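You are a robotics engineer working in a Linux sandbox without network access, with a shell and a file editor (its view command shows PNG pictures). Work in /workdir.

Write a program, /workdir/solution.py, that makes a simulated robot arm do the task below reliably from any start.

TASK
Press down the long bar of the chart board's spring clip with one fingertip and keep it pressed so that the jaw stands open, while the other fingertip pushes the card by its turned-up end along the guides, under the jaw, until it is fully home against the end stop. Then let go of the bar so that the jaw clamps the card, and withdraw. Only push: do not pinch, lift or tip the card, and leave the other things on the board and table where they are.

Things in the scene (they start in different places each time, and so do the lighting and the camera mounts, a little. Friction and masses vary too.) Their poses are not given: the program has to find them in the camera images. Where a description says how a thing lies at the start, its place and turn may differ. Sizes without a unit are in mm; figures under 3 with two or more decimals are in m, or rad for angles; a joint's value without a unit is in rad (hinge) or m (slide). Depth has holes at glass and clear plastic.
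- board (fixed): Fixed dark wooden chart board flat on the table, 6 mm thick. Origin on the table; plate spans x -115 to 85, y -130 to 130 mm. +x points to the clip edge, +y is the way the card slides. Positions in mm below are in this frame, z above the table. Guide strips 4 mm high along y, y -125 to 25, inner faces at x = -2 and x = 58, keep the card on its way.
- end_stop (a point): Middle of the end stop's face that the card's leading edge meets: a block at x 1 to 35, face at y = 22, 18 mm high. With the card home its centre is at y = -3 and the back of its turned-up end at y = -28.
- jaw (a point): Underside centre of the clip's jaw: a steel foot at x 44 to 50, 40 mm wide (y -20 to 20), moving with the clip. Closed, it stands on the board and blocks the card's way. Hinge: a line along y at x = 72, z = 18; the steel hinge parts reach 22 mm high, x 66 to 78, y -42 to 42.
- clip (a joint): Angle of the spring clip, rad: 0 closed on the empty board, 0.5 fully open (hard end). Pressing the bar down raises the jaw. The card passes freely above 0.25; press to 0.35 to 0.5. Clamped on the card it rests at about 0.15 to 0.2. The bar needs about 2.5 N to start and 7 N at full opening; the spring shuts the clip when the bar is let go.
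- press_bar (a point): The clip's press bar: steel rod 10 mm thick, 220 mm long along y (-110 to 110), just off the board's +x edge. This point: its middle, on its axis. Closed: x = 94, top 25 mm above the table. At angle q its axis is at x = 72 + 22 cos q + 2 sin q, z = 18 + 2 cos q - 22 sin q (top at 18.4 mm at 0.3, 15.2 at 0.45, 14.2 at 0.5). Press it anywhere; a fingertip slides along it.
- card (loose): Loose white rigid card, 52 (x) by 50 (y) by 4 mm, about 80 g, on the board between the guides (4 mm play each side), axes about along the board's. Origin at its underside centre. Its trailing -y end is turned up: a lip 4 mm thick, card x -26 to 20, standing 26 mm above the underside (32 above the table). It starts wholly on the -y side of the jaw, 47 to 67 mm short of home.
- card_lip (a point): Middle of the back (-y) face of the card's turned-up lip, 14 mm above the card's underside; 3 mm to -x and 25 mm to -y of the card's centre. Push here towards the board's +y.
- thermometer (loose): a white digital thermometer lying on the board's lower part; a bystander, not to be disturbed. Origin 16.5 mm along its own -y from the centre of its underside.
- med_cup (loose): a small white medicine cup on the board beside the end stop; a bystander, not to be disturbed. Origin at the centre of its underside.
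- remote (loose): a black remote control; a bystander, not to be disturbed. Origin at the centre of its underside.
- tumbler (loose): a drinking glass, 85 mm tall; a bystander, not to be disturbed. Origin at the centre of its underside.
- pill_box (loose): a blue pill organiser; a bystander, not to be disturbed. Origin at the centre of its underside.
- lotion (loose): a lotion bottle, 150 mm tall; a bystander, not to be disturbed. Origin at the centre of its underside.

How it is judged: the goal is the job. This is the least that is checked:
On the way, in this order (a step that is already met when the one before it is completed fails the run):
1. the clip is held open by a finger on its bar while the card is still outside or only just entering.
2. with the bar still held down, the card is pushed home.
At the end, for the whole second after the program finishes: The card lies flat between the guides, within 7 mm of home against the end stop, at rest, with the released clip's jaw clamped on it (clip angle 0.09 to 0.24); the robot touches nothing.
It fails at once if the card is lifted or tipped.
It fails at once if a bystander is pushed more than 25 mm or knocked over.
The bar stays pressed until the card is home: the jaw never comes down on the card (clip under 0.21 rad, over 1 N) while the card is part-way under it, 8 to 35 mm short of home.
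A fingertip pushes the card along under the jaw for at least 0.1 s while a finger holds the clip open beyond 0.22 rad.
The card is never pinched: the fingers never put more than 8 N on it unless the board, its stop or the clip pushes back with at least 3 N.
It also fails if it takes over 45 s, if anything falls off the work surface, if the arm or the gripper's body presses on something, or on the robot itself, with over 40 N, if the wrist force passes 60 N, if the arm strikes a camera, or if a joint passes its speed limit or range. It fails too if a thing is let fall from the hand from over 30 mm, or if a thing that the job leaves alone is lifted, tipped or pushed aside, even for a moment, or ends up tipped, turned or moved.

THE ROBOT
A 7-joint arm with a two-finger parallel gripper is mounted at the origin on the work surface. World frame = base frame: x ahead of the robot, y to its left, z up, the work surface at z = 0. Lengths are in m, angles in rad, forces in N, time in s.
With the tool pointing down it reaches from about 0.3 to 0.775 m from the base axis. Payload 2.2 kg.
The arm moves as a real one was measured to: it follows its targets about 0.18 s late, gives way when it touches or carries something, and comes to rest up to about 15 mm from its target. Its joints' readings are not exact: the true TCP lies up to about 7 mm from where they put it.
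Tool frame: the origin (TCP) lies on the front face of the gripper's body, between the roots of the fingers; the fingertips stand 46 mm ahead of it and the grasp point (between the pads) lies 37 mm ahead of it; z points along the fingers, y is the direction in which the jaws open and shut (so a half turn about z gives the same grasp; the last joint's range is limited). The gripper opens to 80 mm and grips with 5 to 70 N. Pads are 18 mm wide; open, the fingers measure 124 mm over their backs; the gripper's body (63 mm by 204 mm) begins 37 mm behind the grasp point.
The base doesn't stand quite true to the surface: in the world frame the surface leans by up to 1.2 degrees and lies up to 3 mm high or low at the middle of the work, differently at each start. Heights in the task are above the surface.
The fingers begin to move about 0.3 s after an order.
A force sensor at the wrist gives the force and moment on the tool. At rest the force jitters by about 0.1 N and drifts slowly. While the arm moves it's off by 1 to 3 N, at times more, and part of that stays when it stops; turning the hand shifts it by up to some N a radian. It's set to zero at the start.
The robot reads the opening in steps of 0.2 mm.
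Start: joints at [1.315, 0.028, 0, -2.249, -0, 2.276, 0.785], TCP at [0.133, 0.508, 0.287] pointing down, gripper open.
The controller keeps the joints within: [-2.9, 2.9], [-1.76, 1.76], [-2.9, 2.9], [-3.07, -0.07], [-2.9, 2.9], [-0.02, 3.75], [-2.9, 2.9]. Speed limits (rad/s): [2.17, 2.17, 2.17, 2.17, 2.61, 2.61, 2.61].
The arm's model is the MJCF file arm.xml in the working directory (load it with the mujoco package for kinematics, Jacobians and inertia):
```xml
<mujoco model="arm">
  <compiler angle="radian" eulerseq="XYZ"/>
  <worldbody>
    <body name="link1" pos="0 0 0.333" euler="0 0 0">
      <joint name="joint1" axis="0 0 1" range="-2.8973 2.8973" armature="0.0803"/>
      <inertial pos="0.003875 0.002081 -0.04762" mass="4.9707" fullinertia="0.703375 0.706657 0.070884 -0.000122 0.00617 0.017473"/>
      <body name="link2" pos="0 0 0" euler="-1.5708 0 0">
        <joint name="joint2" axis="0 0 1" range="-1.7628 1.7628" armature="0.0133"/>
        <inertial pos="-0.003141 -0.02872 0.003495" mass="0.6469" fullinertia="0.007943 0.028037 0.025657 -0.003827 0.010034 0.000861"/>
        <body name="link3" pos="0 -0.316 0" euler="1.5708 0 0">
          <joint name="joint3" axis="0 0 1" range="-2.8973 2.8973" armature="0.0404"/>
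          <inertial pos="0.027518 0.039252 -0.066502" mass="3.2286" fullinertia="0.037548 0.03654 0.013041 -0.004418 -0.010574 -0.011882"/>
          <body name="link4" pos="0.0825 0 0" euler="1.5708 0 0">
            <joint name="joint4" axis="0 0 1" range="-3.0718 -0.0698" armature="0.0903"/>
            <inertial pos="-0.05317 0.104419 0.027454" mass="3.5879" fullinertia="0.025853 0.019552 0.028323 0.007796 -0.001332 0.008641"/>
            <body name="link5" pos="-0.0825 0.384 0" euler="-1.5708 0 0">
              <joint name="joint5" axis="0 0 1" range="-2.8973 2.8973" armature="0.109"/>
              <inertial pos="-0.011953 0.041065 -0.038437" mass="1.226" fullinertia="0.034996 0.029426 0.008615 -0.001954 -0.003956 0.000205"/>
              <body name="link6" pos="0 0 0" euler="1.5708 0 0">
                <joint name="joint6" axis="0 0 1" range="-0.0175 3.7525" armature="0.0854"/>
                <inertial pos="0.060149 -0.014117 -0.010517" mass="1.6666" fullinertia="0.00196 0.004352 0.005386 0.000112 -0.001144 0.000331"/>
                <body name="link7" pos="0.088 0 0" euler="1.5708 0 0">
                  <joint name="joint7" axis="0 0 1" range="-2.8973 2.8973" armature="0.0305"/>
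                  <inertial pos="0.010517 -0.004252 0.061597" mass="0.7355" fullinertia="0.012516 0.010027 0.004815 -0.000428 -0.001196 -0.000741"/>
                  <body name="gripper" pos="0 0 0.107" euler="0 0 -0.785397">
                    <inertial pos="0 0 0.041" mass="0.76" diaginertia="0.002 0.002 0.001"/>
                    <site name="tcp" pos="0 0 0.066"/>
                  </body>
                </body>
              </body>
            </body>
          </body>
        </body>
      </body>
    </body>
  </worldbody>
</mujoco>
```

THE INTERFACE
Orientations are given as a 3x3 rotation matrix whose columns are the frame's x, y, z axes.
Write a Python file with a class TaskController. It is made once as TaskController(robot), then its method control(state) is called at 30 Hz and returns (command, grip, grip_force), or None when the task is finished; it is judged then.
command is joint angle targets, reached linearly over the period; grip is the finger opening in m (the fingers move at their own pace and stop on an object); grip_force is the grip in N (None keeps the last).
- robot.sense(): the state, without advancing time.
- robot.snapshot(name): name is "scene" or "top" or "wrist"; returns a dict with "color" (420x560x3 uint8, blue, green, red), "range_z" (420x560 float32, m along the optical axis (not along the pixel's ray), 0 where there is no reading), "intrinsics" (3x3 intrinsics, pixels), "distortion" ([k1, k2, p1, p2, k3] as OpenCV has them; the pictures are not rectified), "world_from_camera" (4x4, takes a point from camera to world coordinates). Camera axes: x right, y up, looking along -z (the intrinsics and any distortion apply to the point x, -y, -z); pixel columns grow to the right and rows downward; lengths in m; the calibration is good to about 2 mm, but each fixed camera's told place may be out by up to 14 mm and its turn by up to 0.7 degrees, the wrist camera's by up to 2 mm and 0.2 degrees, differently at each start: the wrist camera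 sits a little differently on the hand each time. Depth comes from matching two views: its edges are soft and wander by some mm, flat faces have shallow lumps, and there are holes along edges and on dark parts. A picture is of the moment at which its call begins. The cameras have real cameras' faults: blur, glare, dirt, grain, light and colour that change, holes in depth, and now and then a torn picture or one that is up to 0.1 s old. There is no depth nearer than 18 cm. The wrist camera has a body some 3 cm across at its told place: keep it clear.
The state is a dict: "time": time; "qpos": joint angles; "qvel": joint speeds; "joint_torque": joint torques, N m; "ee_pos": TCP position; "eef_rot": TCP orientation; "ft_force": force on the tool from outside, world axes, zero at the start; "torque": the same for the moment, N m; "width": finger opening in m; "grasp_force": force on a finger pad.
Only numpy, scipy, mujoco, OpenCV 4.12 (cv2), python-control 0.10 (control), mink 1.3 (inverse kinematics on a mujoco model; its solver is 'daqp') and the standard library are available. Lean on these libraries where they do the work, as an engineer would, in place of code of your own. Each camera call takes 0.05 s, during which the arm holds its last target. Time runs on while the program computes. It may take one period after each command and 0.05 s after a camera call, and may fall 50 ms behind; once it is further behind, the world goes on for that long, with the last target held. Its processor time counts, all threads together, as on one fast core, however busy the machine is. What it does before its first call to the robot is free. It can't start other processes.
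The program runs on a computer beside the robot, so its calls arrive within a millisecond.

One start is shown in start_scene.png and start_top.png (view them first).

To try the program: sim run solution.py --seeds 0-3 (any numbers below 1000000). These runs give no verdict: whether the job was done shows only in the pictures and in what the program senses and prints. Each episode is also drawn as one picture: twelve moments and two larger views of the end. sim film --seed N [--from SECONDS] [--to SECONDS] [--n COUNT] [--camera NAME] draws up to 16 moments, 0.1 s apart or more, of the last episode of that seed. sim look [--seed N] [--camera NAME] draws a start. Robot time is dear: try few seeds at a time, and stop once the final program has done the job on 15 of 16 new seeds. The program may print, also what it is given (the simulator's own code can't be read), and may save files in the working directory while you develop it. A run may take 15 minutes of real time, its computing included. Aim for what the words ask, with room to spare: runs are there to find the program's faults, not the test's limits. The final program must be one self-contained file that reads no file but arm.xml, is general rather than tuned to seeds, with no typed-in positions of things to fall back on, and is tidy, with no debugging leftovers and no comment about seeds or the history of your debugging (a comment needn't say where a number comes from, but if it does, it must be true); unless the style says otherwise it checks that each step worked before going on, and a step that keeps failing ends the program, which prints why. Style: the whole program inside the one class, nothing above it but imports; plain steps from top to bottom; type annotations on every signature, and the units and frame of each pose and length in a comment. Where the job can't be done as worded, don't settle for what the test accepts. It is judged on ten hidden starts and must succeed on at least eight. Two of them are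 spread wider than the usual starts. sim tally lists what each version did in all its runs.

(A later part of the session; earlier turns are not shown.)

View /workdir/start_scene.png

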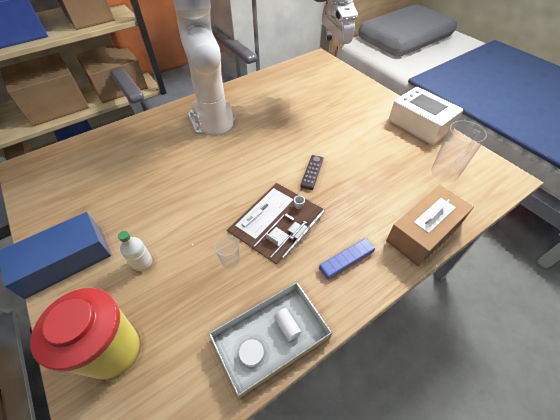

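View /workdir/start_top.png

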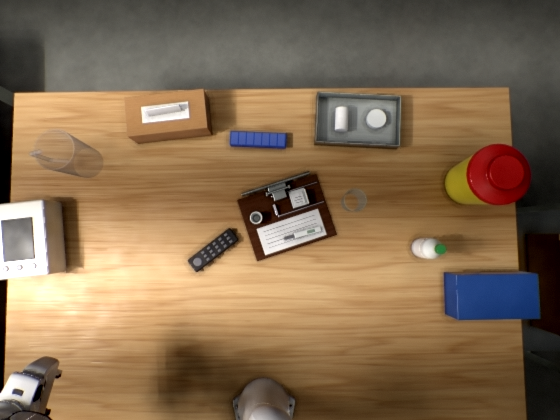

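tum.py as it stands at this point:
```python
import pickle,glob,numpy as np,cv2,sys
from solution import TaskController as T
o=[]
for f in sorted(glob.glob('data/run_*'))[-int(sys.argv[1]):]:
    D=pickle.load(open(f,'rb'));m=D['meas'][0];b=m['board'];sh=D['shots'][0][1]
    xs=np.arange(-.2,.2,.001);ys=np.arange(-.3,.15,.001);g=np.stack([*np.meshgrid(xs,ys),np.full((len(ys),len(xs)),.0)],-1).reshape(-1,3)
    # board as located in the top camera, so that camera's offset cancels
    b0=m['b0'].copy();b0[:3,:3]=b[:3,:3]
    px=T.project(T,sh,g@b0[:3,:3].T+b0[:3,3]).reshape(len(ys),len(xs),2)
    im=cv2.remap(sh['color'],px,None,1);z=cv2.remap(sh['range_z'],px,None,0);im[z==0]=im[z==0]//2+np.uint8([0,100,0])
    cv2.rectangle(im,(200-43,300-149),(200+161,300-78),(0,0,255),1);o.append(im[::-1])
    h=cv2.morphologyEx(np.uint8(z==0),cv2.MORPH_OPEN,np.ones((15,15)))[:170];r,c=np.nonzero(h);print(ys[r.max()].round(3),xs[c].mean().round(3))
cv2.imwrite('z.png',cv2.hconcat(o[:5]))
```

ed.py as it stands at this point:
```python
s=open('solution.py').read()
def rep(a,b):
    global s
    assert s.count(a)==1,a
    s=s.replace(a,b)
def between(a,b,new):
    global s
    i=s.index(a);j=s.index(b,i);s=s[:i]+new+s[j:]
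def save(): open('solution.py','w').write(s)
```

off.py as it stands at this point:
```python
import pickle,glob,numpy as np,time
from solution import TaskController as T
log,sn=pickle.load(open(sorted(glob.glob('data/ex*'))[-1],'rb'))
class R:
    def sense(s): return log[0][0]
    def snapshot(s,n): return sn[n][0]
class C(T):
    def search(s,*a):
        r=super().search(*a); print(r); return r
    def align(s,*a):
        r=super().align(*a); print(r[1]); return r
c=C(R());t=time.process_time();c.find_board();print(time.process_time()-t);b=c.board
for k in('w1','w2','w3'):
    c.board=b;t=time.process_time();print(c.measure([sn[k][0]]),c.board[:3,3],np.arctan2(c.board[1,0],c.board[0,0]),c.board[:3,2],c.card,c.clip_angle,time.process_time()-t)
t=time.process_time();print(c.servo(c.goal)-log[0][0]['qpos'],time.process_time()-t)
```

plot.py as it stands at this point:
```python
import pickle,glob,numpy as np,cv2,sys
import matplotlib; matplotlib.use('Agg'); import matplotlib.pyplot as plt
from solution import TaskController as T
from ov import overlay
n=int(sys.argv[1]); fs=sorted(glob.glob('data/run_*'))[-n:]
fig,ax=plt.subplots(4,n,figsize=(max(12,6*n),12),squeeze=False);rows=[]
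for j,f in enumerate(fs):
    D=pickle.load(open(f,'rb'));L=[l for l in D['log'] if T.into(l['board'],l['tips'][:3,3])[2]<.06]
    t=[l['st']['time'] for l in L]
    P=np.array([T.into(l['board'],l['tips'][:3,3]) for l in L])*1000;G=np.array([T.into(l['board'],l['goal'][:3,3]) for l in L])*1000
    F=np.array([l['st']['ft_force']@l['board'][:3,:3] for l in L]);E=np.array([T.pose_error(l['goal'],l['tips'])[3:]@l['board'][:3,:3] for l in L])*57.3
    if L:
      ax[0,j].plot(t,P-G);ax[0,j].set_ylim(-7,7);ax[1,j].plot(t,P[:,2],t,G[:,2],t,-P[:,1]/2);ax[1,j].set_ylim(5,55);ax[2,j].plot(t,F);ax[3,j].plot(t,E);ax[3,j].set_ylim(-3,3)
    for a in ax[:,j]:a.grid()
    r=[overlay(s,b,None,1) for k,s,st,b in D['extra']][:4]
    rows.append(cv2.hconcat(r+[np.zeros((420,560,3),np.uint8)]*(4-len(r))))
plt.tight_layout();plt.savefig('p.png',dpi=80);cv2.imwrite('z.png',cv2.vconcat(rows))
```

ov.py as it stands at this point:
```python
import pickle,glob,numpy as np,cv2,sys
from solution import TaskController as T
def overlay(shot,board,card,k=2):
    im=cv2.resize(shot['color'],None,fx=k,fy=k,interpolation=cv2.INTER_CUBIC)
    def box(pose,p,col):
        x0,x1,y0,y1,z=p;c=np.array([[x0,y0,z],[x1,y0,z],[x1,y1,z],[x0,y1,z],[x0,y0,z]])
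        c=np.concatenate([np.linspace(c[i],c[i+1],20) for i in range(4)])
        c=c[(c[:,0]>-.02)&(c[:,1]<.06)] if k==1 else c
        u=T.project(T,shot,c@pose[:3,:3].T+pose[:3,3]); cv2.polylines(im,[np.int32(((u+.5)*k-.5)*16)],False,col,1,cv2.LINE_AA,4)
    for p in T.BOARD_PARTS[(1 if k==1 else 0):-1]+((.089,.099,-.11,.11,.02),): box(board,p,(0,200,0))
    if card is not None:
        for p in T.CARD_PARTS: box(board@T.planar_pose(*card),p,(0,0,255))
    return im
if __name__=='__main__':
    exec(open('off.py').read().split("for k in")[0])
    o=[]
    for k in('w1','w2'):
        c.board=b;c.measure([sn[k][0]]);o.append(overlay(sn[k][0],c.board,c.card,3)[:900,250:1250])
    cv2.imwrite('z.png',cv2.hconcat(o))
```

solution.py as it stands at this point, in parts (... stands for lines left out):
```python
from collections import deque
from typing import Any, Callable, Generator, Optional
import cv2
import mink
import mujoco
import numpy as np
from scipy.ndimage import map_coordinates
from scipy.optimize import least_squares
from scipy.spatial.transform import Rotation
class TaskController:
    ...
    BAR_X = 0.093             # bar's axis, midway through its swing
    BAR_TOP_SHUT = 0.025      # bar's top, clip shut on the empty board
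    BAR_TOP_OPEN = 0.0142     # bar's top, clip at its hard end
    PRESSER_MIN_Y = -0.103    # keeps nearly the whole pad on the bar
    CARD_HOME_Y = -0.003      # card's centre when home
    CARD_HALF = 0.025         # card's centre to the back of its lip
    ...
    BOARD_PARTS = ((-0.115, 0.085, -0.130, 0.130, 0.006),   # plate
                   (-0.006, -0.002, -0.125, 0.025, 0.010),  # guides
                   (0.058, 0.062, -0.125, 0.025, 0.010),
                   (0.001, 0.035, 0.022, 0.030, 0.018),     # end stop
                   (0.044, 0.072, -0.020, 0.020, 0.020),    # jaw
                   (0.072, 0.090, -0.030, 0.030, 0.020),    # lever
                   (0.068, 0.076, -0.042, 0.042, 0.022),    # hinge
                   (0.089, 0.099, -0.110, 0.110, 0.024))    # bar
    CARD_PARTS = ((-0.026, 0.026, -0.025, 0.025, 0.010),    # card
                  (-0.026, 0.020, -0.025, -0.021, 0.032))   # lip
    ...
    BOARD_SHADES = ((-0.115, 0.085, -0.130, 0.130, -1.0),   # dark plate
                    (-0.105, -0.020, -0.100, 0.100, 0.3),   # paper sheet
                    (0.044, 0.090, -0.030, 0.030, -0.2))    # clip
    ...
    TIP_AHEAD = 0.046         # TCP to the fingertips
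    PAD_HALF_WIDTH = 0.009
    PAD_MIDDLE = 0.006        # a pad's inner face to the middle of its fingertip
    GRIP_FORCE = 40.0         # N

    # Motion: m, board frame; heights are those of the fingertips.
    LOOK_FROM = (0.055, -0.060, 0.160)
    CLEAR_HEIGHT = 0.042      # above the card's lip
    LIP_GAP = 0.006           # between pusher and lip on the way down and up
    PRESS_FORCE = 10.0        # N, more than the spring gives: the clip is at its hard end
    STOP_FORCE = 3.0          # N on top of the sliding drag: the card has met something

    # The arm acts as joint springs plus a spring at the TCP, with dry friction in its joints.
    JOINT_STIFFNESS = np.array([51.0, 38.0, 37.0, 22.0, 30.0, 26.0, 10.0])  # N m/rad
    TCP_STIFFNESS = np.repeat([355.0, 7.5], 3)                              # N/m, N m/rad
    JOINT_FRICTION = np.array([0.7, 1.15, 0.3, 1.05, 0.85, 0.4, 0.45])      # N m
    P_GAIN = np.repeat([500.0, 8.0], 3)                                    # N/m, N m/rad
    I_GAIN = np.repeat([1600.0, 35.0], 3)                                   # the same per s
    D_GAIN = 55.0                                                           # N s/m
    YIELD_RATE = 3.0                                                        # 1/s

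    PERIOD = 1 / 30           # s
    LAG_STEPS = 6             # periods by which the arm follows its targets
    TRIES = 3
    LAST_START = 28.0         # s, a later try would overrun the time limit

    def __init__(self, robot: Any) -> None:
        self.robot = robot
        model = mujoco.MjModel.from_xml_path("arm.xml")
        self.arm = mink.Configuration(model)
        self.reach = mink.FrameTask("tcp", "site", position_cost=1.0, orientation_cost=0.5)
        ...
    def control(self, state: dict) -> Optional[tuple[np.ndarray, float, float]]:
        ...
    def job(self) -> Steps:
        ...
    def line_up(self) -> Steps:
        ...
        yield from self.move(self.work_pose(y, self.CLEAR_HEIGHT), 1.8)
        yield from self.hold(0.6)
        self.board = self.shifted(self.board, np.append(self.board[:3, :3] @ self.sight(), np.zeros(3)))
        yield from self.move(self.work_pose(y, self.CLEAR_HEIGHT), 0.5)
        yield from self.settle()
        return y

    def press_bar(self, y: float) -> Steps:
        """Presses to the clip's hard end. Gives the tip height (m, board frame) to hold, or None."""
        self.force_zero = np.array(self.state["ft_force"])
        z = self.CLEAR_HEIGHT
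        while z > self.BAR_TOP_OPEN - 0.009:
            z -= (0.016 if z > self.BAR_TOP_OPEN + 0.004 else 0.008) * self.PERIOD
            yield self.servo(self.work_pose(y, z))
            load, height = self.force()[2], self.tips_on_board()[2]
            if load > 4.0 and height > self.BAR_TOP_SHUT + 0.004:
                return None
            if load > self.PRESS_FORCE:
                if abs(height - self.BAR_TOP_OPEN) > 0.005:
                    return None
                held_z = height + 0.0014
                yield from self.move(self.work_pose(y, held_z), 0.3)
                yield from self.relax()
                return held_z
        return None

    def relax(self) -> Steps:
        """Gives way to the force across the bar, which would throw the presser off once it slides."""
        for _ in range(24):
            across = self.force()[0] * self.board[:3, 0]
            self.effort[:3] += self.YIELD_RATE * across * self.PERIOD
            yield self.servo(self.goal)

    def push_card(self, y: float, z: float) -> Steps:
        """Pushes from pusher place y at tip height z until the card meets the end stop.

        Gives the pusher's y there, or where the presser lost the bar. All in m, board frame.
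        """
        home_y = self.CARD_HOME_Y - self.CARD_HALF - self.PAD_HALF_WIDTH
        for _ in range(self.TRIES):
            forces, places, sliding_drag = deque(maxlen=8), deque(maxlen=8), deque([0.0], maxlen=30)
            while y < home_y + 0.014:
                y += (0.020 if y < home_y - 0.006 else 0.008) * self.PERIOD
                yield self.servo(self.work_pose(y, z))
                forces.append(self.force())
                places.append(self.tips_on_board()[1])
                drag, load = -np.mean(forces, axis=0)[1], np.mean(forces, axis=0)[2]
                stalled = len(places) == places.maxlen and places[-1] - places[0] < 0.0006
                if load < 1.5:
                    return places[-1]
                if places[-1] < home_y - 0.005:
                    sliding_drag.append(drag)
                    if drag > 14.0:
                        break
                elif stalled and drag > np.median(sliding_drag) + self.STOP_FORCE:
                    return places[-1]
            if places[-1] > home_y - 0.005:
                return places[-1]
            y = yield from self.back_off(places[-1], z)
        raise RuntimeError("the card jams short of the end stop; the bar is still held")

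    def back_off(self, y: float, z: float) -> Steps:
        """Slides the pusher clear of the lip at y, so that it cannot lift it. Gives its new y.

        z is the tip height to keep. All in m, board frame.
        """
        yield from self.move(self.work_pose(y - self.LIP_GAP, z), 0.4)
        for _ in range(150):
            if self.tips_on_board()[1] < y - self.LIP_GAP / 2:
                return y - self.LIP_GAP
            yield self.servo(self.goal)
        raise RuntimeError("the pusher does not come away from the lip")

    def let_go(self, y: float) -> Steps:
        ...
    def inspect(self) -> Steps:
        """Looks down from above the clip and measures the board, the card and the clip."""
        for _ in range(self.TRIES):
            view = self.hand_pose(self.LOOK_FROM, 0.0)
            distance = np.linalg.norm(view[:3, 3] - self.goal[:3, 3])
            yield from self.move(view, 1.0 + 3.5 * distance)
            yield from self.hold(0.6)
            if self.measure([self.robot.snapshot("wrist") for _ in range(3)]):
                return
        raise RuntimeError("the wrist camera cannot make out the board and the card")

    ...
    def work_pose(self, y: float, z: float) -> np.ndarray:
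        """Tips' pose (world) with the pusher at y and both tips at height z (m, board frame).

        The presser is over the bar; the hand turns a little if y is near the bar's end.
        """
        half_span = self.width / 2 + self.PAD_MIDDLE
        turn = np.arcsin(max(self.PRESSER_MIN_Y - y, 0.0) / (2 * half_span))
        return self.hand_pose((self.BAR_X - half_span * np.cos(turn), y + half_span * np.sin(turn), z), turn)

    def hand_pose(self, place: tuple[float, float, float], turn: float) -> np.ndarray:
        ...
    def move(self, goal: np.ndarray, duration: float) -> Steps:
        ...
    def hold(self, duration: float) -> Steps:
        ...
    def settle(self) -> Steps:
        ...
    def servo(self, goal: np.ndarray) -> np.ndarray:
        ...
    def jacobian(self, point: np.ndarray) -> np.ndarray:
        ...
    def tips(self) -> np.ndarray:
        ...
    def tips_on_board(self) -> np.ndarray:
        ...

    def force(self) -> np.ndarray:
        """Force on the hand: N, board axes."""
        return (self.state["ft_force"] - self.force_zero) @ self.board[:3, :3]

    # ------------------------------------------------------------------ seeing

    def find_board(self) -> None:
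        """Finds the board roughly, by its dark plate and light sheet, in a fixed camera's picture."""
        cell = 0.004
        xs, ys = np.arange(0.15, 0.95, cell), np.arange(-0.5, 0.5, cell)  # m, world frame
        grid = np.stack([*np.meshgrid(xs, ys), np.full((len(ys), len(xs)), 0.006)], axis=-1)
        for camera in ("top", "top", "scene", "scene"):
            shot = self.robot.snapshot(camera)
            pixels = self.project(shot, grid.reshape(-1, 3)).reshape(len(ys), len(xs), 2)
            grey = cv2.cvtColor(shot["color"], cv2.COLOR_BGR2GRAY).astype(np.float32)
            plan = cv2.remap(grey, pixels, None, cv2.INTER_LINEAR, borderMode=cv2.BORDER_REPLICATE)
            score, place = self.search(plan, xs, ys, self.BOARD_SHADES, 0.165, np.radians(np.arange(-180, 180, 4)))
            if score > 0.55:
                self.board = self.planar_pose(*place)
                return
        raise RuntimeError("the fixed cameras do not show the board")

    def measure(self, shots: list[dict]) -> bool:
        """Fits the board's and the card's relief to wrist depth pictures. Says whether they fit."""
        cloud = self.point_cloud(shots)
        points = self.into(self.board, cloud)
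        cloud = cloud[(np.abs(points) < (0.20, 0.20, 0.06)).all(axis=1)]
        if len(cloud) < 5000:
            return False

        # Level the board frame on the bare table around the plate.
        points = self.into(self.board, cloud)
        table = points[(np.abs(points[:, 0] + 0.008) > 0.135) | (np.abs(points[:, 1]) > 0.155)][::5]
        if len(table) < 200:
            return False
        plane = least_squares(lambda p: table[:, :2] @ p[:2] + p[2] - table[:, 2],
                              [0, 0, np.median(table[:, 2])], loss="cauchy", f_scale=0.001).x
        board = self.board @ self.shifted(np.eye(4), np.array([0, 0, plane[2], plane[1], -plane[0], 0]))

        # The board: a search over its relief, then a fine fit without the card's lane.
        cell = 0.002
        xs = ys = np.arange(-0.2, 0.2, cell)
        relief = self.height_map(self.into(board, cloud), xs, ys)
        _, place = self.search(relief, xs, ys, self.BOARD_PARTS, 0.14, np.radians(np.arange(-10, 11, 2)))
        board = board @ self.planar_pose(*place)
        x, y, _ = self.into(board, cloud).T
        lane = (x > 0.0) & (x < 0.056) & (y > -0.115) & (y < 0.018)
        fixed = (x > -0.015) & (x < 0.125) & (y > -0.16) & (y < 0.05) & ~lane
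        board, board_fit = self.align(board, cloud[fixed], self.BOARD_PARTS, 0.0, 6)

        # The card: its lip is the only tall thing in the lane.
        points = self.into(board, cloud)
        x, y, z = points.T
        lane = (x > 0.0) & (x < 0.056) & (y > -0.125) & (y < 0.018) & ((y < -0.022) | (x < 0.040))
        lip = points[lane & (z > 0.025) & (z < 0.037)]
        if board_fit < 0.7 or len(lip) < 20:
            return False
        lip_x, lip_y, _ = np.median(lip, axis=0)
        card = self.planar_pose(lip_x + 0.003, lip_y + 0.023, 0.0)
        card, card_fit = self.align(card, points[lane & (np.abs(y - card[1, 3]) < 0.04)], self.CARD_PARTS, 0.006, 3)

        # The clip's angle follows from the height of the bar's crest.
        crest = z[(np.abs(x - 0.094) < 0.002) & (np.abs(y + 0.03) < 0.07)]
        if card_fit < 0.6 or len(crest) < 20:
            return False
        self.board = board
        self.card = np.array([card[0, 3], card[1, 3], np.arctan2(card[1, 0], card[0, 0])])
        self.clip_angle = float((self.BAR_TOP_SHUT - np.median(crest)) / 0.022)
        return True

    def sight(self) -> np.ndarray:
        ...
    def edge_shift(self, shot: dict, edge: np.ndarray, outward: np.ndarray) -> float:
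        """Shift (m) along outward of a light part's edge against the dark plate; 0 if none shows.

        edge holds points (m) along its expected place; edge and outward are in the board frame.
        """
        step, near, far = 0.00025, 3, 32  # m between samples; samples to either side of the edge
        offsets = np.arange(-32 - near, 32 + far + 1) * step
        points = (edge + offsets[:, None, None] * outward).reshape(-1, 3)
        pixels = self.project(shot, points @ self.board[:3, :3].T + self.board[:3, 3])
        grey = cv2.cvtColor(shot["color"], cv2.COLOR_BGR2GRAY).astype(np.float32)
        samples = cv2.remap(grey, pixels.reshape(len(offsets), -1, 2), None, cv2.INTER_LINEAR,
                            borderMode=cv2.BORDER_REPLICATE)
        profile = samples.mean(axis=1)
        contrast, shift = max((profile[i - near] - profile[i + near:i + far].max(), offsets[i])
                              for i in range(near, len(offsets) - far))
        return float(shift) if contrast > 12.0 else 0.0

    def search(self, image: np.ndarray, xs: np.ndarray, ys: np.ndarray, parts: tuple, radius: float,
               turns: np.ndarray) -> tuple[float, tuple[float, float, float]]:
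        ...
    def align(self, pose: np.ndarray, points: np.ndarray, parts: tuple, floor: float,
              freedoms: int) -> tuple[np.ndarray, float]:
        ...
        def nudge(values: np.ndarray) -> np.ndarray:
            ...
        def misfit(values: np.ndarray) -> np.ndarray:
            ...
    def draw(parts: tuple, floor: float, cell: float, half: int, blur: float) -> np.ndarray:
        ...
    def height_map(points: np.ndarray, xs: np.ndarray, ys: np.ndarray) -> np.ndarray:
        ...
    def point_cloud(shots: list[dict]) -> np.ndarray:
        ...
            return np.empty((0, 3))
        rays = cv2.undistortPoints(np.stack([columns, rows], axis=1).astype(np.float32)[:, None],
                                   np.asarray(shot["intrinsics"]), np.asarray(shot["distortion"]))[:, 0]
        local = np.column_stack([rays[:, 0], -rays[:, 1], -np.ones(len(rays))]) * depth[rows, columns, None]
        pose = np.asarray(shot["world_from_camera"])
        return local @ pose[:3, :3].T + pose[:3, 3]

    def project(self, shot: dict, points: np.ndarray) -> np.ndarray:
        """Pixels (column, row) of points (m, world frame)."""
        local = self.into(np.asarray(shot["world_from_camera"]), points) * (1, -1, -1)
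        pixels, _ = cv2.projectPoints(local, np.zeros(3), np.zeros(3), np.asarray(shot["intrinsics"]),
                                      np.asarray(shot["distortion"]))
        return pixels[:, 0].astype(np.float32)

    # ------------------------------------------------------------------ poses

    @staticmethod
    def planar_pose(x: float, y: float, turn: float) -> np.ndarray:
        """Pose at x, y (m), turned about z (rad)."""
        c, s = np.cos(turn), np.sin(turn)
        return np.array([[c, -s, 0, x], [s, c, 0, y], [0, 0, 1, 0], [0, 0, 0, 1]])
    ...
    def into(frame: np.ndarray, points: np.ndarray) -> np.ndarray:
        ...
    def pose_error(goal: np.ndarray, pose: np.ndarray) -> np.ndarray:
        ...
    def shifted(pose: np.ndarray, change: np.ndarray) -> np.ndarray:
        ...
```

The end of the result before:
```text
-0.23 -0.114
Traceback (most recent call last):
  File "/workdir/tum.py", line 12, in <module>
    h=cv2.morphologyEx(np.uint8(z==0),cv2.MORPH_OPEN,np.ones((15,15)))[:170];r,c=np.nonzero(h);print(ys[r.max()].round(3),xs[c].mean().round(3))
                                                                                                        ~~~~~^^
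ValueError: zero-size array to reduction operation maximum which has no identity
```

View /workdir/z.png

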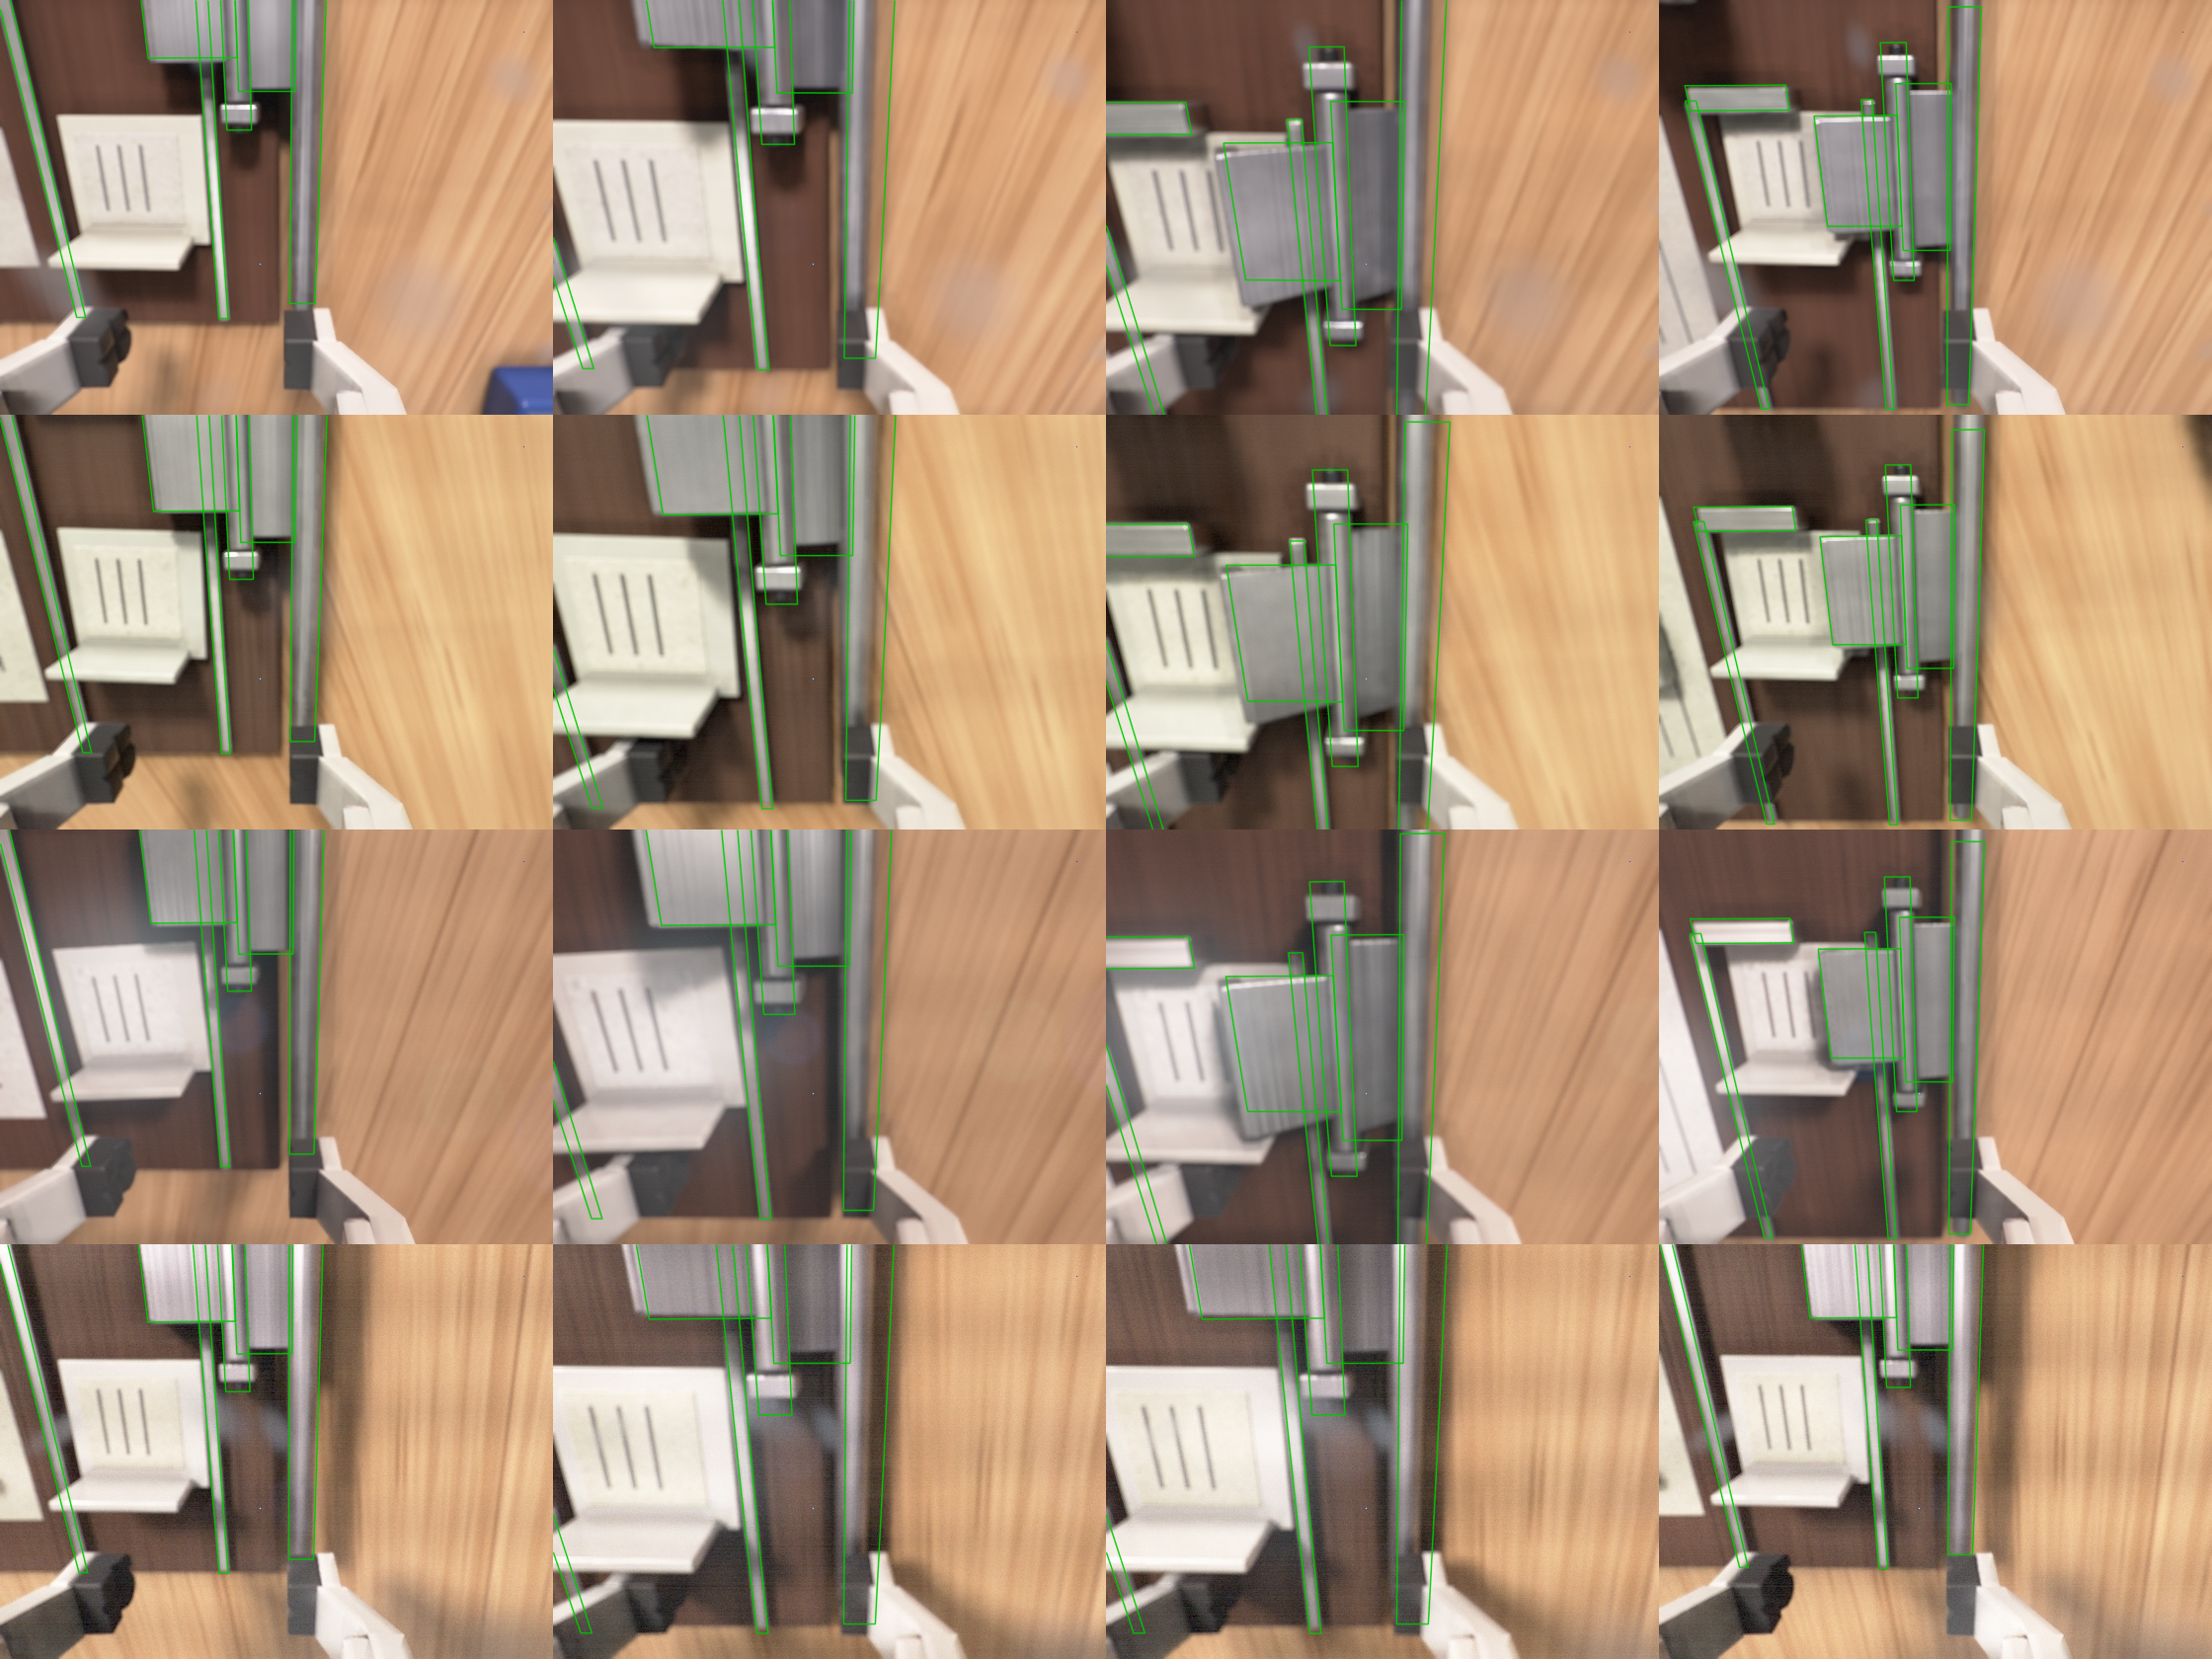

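```bash
cd /workdir; sed -i '/morphologyEx/d' tum.py; python3 tum.py 5
```

View /workdir/z.png

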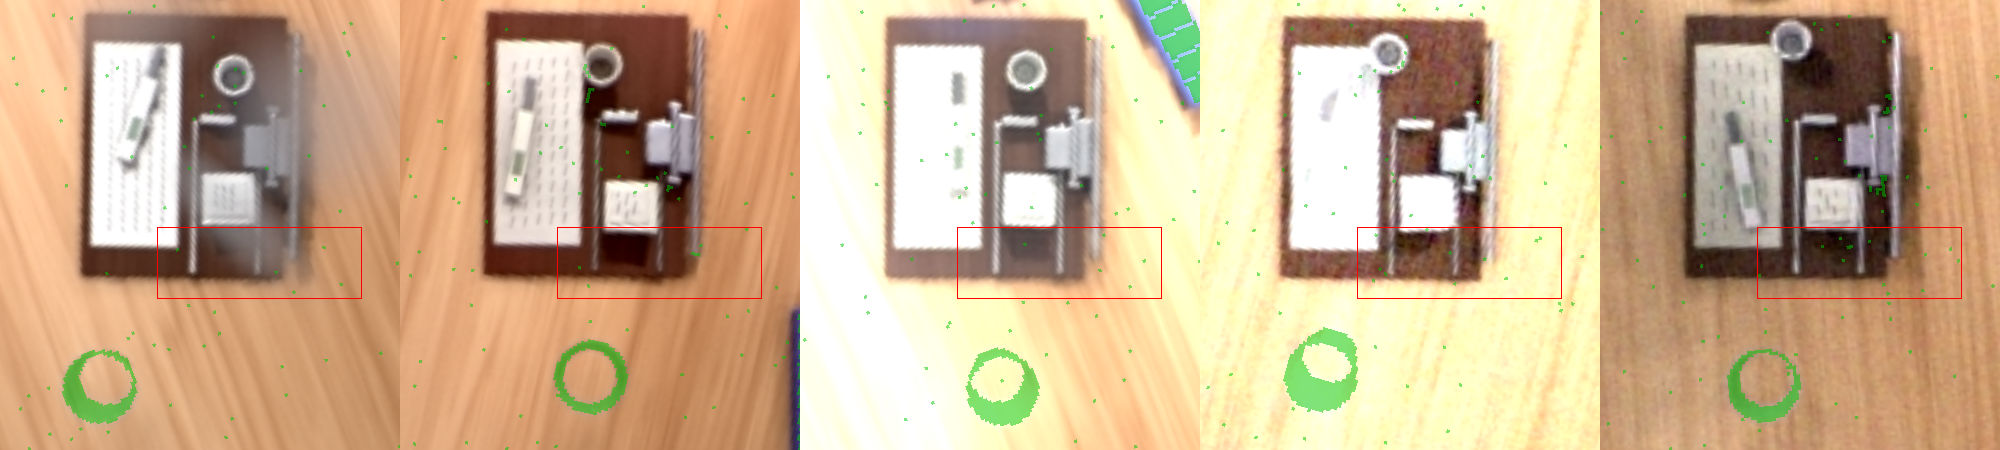

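```bash
cd /workdir; python3 - <<'E'
from ed import *
between("    def press_bar(","    def relax(",'''    def press_bar(self, y: float) -> Steps:
        """Presses the bar to the clip's hard end and eases off a little, the pusher at y.

        Gives the tip height to hold, or None if the spring was not felt. All in m, board frame.
        """
        self.force_zero = np.array(self.state["ft_force"])
        z = touch_height = self.CLEAR_HEIGHT
        while z > 0.0:
            z -= (0.016 if z > self.BAR_TOP_OPEN + 0.004 else 0.008) * self.PERIOD
            yield self.servo(self.work_pose(y, z))
            load, height = self.force()[2], self.tips_on_board()[2]
            if load < 1.5:
                touch_height = height
            elif load > 4.0 and height > self.BAR_TOP_SHUT + 0.004:
                return None
            elif load > self.PRESS_FORCE:
                if touch_height - height < 0.004:
                    return None
                yield from self.move(self.work_pose(y, height + self.EASE), 0.3)
                yield from self.relax()
                return height + self.EASE if self.force()[2] > 3.5 else None
        return None

''')
rep("""    PRESS_FORCE =""","""    EASE = 0.0014             # back from the clip's hard end, to about 0.45 rad
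    LEAN = 0.105              # rad, tips ahead of the hand: the pusher meets the lip low down
    PRESS_FORCE =""")
rep("STOP_FORCE = 3.0","STOP_FORCE = 2.5")
rep("LAST_START = 28.0","LAST_START = 24.0")
rep("(0.020 if y < home_y - 0.006 else 0.008)","(0.020 if y < home_y - 0.005 else 0.006)")
rep("forces, places, sliding_drag = deque(maxlen=8), deque(maxlen=8),","forces, places, sliding_drag = deque(maxlen=5), deque(maxlen=6),")
rep("places[0] < 0.0006","places[0] < 0.0005")
rep("""        yield from self.move(self.work_pose(y - self.LIP_GAP, z), 0.4)
""","""        yield self.servo(self.work_pose(y, z))
        yield from self.move(self.work_pose(y - self.LIP_GAP, z), 0.4)
""")
between("        return self.hand_pose((self.BAR_X","    def move(",'''        place = (self.BAR_X - half_span * np.cos(turn), y + half_span * np.sin(turn), z)
        return self.hand_pose(place, turn, self.LEAN)

    def hand_pose(self, place: tuple[float, float, float], turn: float, lean: float) -> np.ndarray:
        """Tips' pose (world) at place (m, board frame), pointing down and opening along the board's x.

        turn (rad) is about the board's z; lean (rad) swings the fingers towards +y.
        """
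        pose = np.eye(4)
        pose[:3, :3] = Rotation.from_euler("xz", [lean, turn]).as_matrix() @ [[0, 1, 0], [1, 0, 0], [0, 0, -1]]
        pose[:3, 3] = place
        return self.board @ pose

''')
rep("self.hand_pose(self.LOOK_FROM, 0.0)","self.hand_pose(self.LOOK_FROM, 0.0, 0.0)")
between("    def find_board(","    def measure(",'''    def find_board(self) -> None:
        """Finds the board roughly, by its dark plate and light sheet, in the fixed cameras' pictures."""
        cell = 0.004
        xs, ys = np.arange(0.1, 1.0, cell), np.arange(-0.55, 0.55, cell)  # m, world frame
        grid = np.stack([*np.meshgrid(xs, ys), np.full((len(ys), len(xs)), 0.006)], axis=-1)
        turns = np.radians(np.arange(-180, 180, 4))
        for _ in range(self.TRIES):
            plans = [self.brightness(self.robot.snapshot(camera), grid) for camera in ("top", "scene")]
            score, place = max(self.search(plan, xs, ys, self.BOARD_SHADES, 0.165, turns) for plan in plans)
            if score > 0.5:
                self.board = self.planar_pose(*place)
                return
        raise RuntimeError("the fixed cameras do not show the board")

''')
between("        points = (edge + offsets","        contrast, shift","""        points = edge + offsets[:, None, None] * outward
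        profile = self.brightness(shot, points @ self.board[:3, :3].T + self.board[:3, 3]).mean(axis=1)
""")
between("    def project(","    # ------------------------------------------------------------------ poses",'''    def brightness(self, shot: dict, grid: np.ndarray) -> np.ndarray:
        """Grey values that a picture shows at a rows x columns x 3 grid of points (m, world frame)."""
        local = self.into(np.asarray(shot["world_from_camera"]), grid.reshape(-1, 3)) * (1, -1, -1)
        pixels, _ = cv2.projectPoints(local, np.zeros(3), np.zeros(3), np.asarray(shot["intrinsics"]),
                                      np.asarray(shot["distortion"]))
        grey = cv2.cvtColor(shot["color"], cv2.COLOR_BGR2GRAY).astype(np.float32)
        return cv2.remap(grey, pixels.reshape(*grid.shape[:2], 2).astype(np.float32), None, cv2.INTER_LINEAR,
                         borderMode=cv2.BORDER_REPLICATE)

''')
save()
s=open('ov.py').read().replace("T.project(T,","project(").replace("def overlay",'''def project(shot,P):
    l=T.into(shot['world_from_camera'],P)*(1,-1,-1)
    return cv2.projectPoints(l,np.zeros(3),np.zeros(3),shot['intrinsics'],np.array(shot['distortion']))[0][:,0].astype('f')
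def overlay''');open('ov.py','w').write(s)
E
python3 off.py | head -4; python3 mysim.py | tail -12; cat solution.py dbg_tail.py > dev.py; sim run dev.py --seeds 6,9,3; python3 plot.py 3
```

View /workdir/p.png

View /workdir/z.png

```text
(0.7240167260169983, (np.float64(0.5280000000000004), np.float64(0.046000000000000485), np.float64(-0.4188790204786391)))
(0.621090292930603, (np.float64(0.5000000000000003), np.float64(0.05400000000000049), np.float64(-0.4188790204786391)))
0.154426328
(0.8070102334022522, (np.float64(0.00400000000000017), np.float64(-0.011999999999999844), np.float64(0.03490658503988659)))
0 t 18.6 card -3.0 minclip 0.44 maxx 0.9 maxFx 6.8 Fy 7.5 Fz 16.2 tip 0.0
1 t 18.2 card -3.0 minclip 0.41 maxx 1.0 maxFx 5.8 Fy 11.2 Fz 17.0 tip 0.0
2 t 21.0 card -3.0 minclip 0.44 maxx 1.7 maxFx 6.4 Fy 8.3 Fz 13.9 tip 0.0
3 t 21.7 card -3.0 minclip 0.43 maxx 1.0 maxFx 5.6 Fy 10.3 Fz 15.2 tip 0.1
4 t 19.0 card -3.0 minclip 0.47 maxx 1.8 maxFx 5.7 Fy 8.7 Fz 13.9 tip 0.2
5 t 18.3 card -3.0 minclip 0.41 maxx 1.1 maxFx 6.4 Fy 8.5 Fz 14.2 tip 0.0
6 t 19.6 card -3.0 minclip 0.45 maxx 1.4 maxFx 5.7 Fy 10.7 Fz 14.7 tip 0.2
7 t 18.1 card -3.0 minclip 0.44 maxx 1.4 maxFx 6.0 Fy 8.6 Fz 12.8 tip 0.0
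8 t 18.7 card -3.0 minclip 0.48 maxx 1.6 maxFx 6.2 Fy 16.0 Fz 15.6 tip 0.2
9 t 22.5 card -3.0 minclip 0.43 maxx 1.8 maxFx 9.5 Fy 11.6 Fz 15.0 tip 0.5
10 t 20.2 card -3.0 minclip 0.43 maxx 1.5 maxFx 6.7 Fy 8.1 Fz 13.4 tip 0.2
11 t 20.1 card -3.0 minclip 0.40 maxx 1.6 maxFx 8.1 Fy 7.9 Fz 14.0 tip 0.0
seed 6: ran (23.96 s, 0.24 s of it while the program computed)
  peaks (forces smoothed over 0.04 s; joint_speed as a share of its limit): {'wrist_N': 12.9, 'joint_speed': 0.38}
  printed:
      search 0.71 [ 0.52   0.078 -0.07 ]
      search 0.48 [ 0.52   0.086 -0.07 ]
      search 0.78 [ 0.01  -0.002 -0.035]
      measure t=4.2 True [0.95, 0.86] board [529.8  76.9   7.9] card [ 30.5 -57.2  -0.5] clip 0.023
      sight [-2.25, -2.25, -2.25, 1.25, 1.5, 1.5]
      press y=-97.2 0.011363501398473476
      push end -35.2
      search 0.79 [ 0.002 -0.004  0.   ]
      measure t=22.4 True [0.9, 0.86] board [529.8  76.3   8. ] card [29.  -3.4  0.5] clip 0.183
    Done: the card is home and clamped.
    data/run_179921486037.pkl
seed 9: ran (23.42 s, 0.23 s of it while the program computed)
  peaks (forces smoothed over 0.04 s; joint_speed as a share of its limit): {'wrist_N': 12.49, 'joint_speed': 0.5}
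  printed:
      search 0.84 [ 0.456 -0.13   0.209]
      search 0.76 [ 0.432 -0.13   0.209]
      search 0.8 [-0.012 -0.012  0.035]
      measure t=4.6 True [0.96, 0.88] board [ 446.7 -141.5    3.2] card [ 29.6 -52.6   3.3] clip 0.018
      sight [-1.0, -1.0, -1.0, 3.25, 3.25, 3.25]
      press y=-92.6 0.014528306192669371
      push end -36.4
      search 0.78 [ 0.002 -0.006  0.   ]
      measure t=21.9 True [0.9, 0.84] board [ 446.7 -141.5    3.3] card [29.2 -3.3  1.1] clip 0.179
    Done: the card is home and clamped.
    data/run_179921485954.pkl
seed 3: ran (24.82 s, 0.28 s of it while the program computed)
  peaks (forces smoothed over 0.04 s; joint_speed as a share of its limit): {'wrist_N': 13.14, 'joint_speed': 0.46}
  printed:
      search 0.77 [ 0.504 -0.118  0.07 ]
      search 0.78 [ 0.512 -0.114  0.07 ]
      search 0.79 [-0.008 -0.002  0.   ]
      measure t=4.7 True [0.96, 0.87] board [ 503.5 -114.1   -0.7] card [ 29.1 -61.3  -2.1] clip 0.009
      sight [-1.0, -1.0, -1.0, 2.5, 2.5, 2.5]
      press y=-101.3 0.012102702367200631
      push end -35.2
      search 0.79 [ 0.002 -0.004  0.   ]
      measure t=23.3 True [0.91, 0.85] board [ 5.039e+02 -1.137e+02 -4.000e-01] card [26.4 -3.2  0.9] clip 0.179
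    Done: the card is home and clamped.
    data/run_179921485984.pkl
seed 3 drawn, picture: /workdir/pics/film_10_3.png
seed 6 drawn, picture: /workdir/pics/film_10_6.png
seed 9 drawn, picture: /workdir/pics/film_10_9.png
3 run
```

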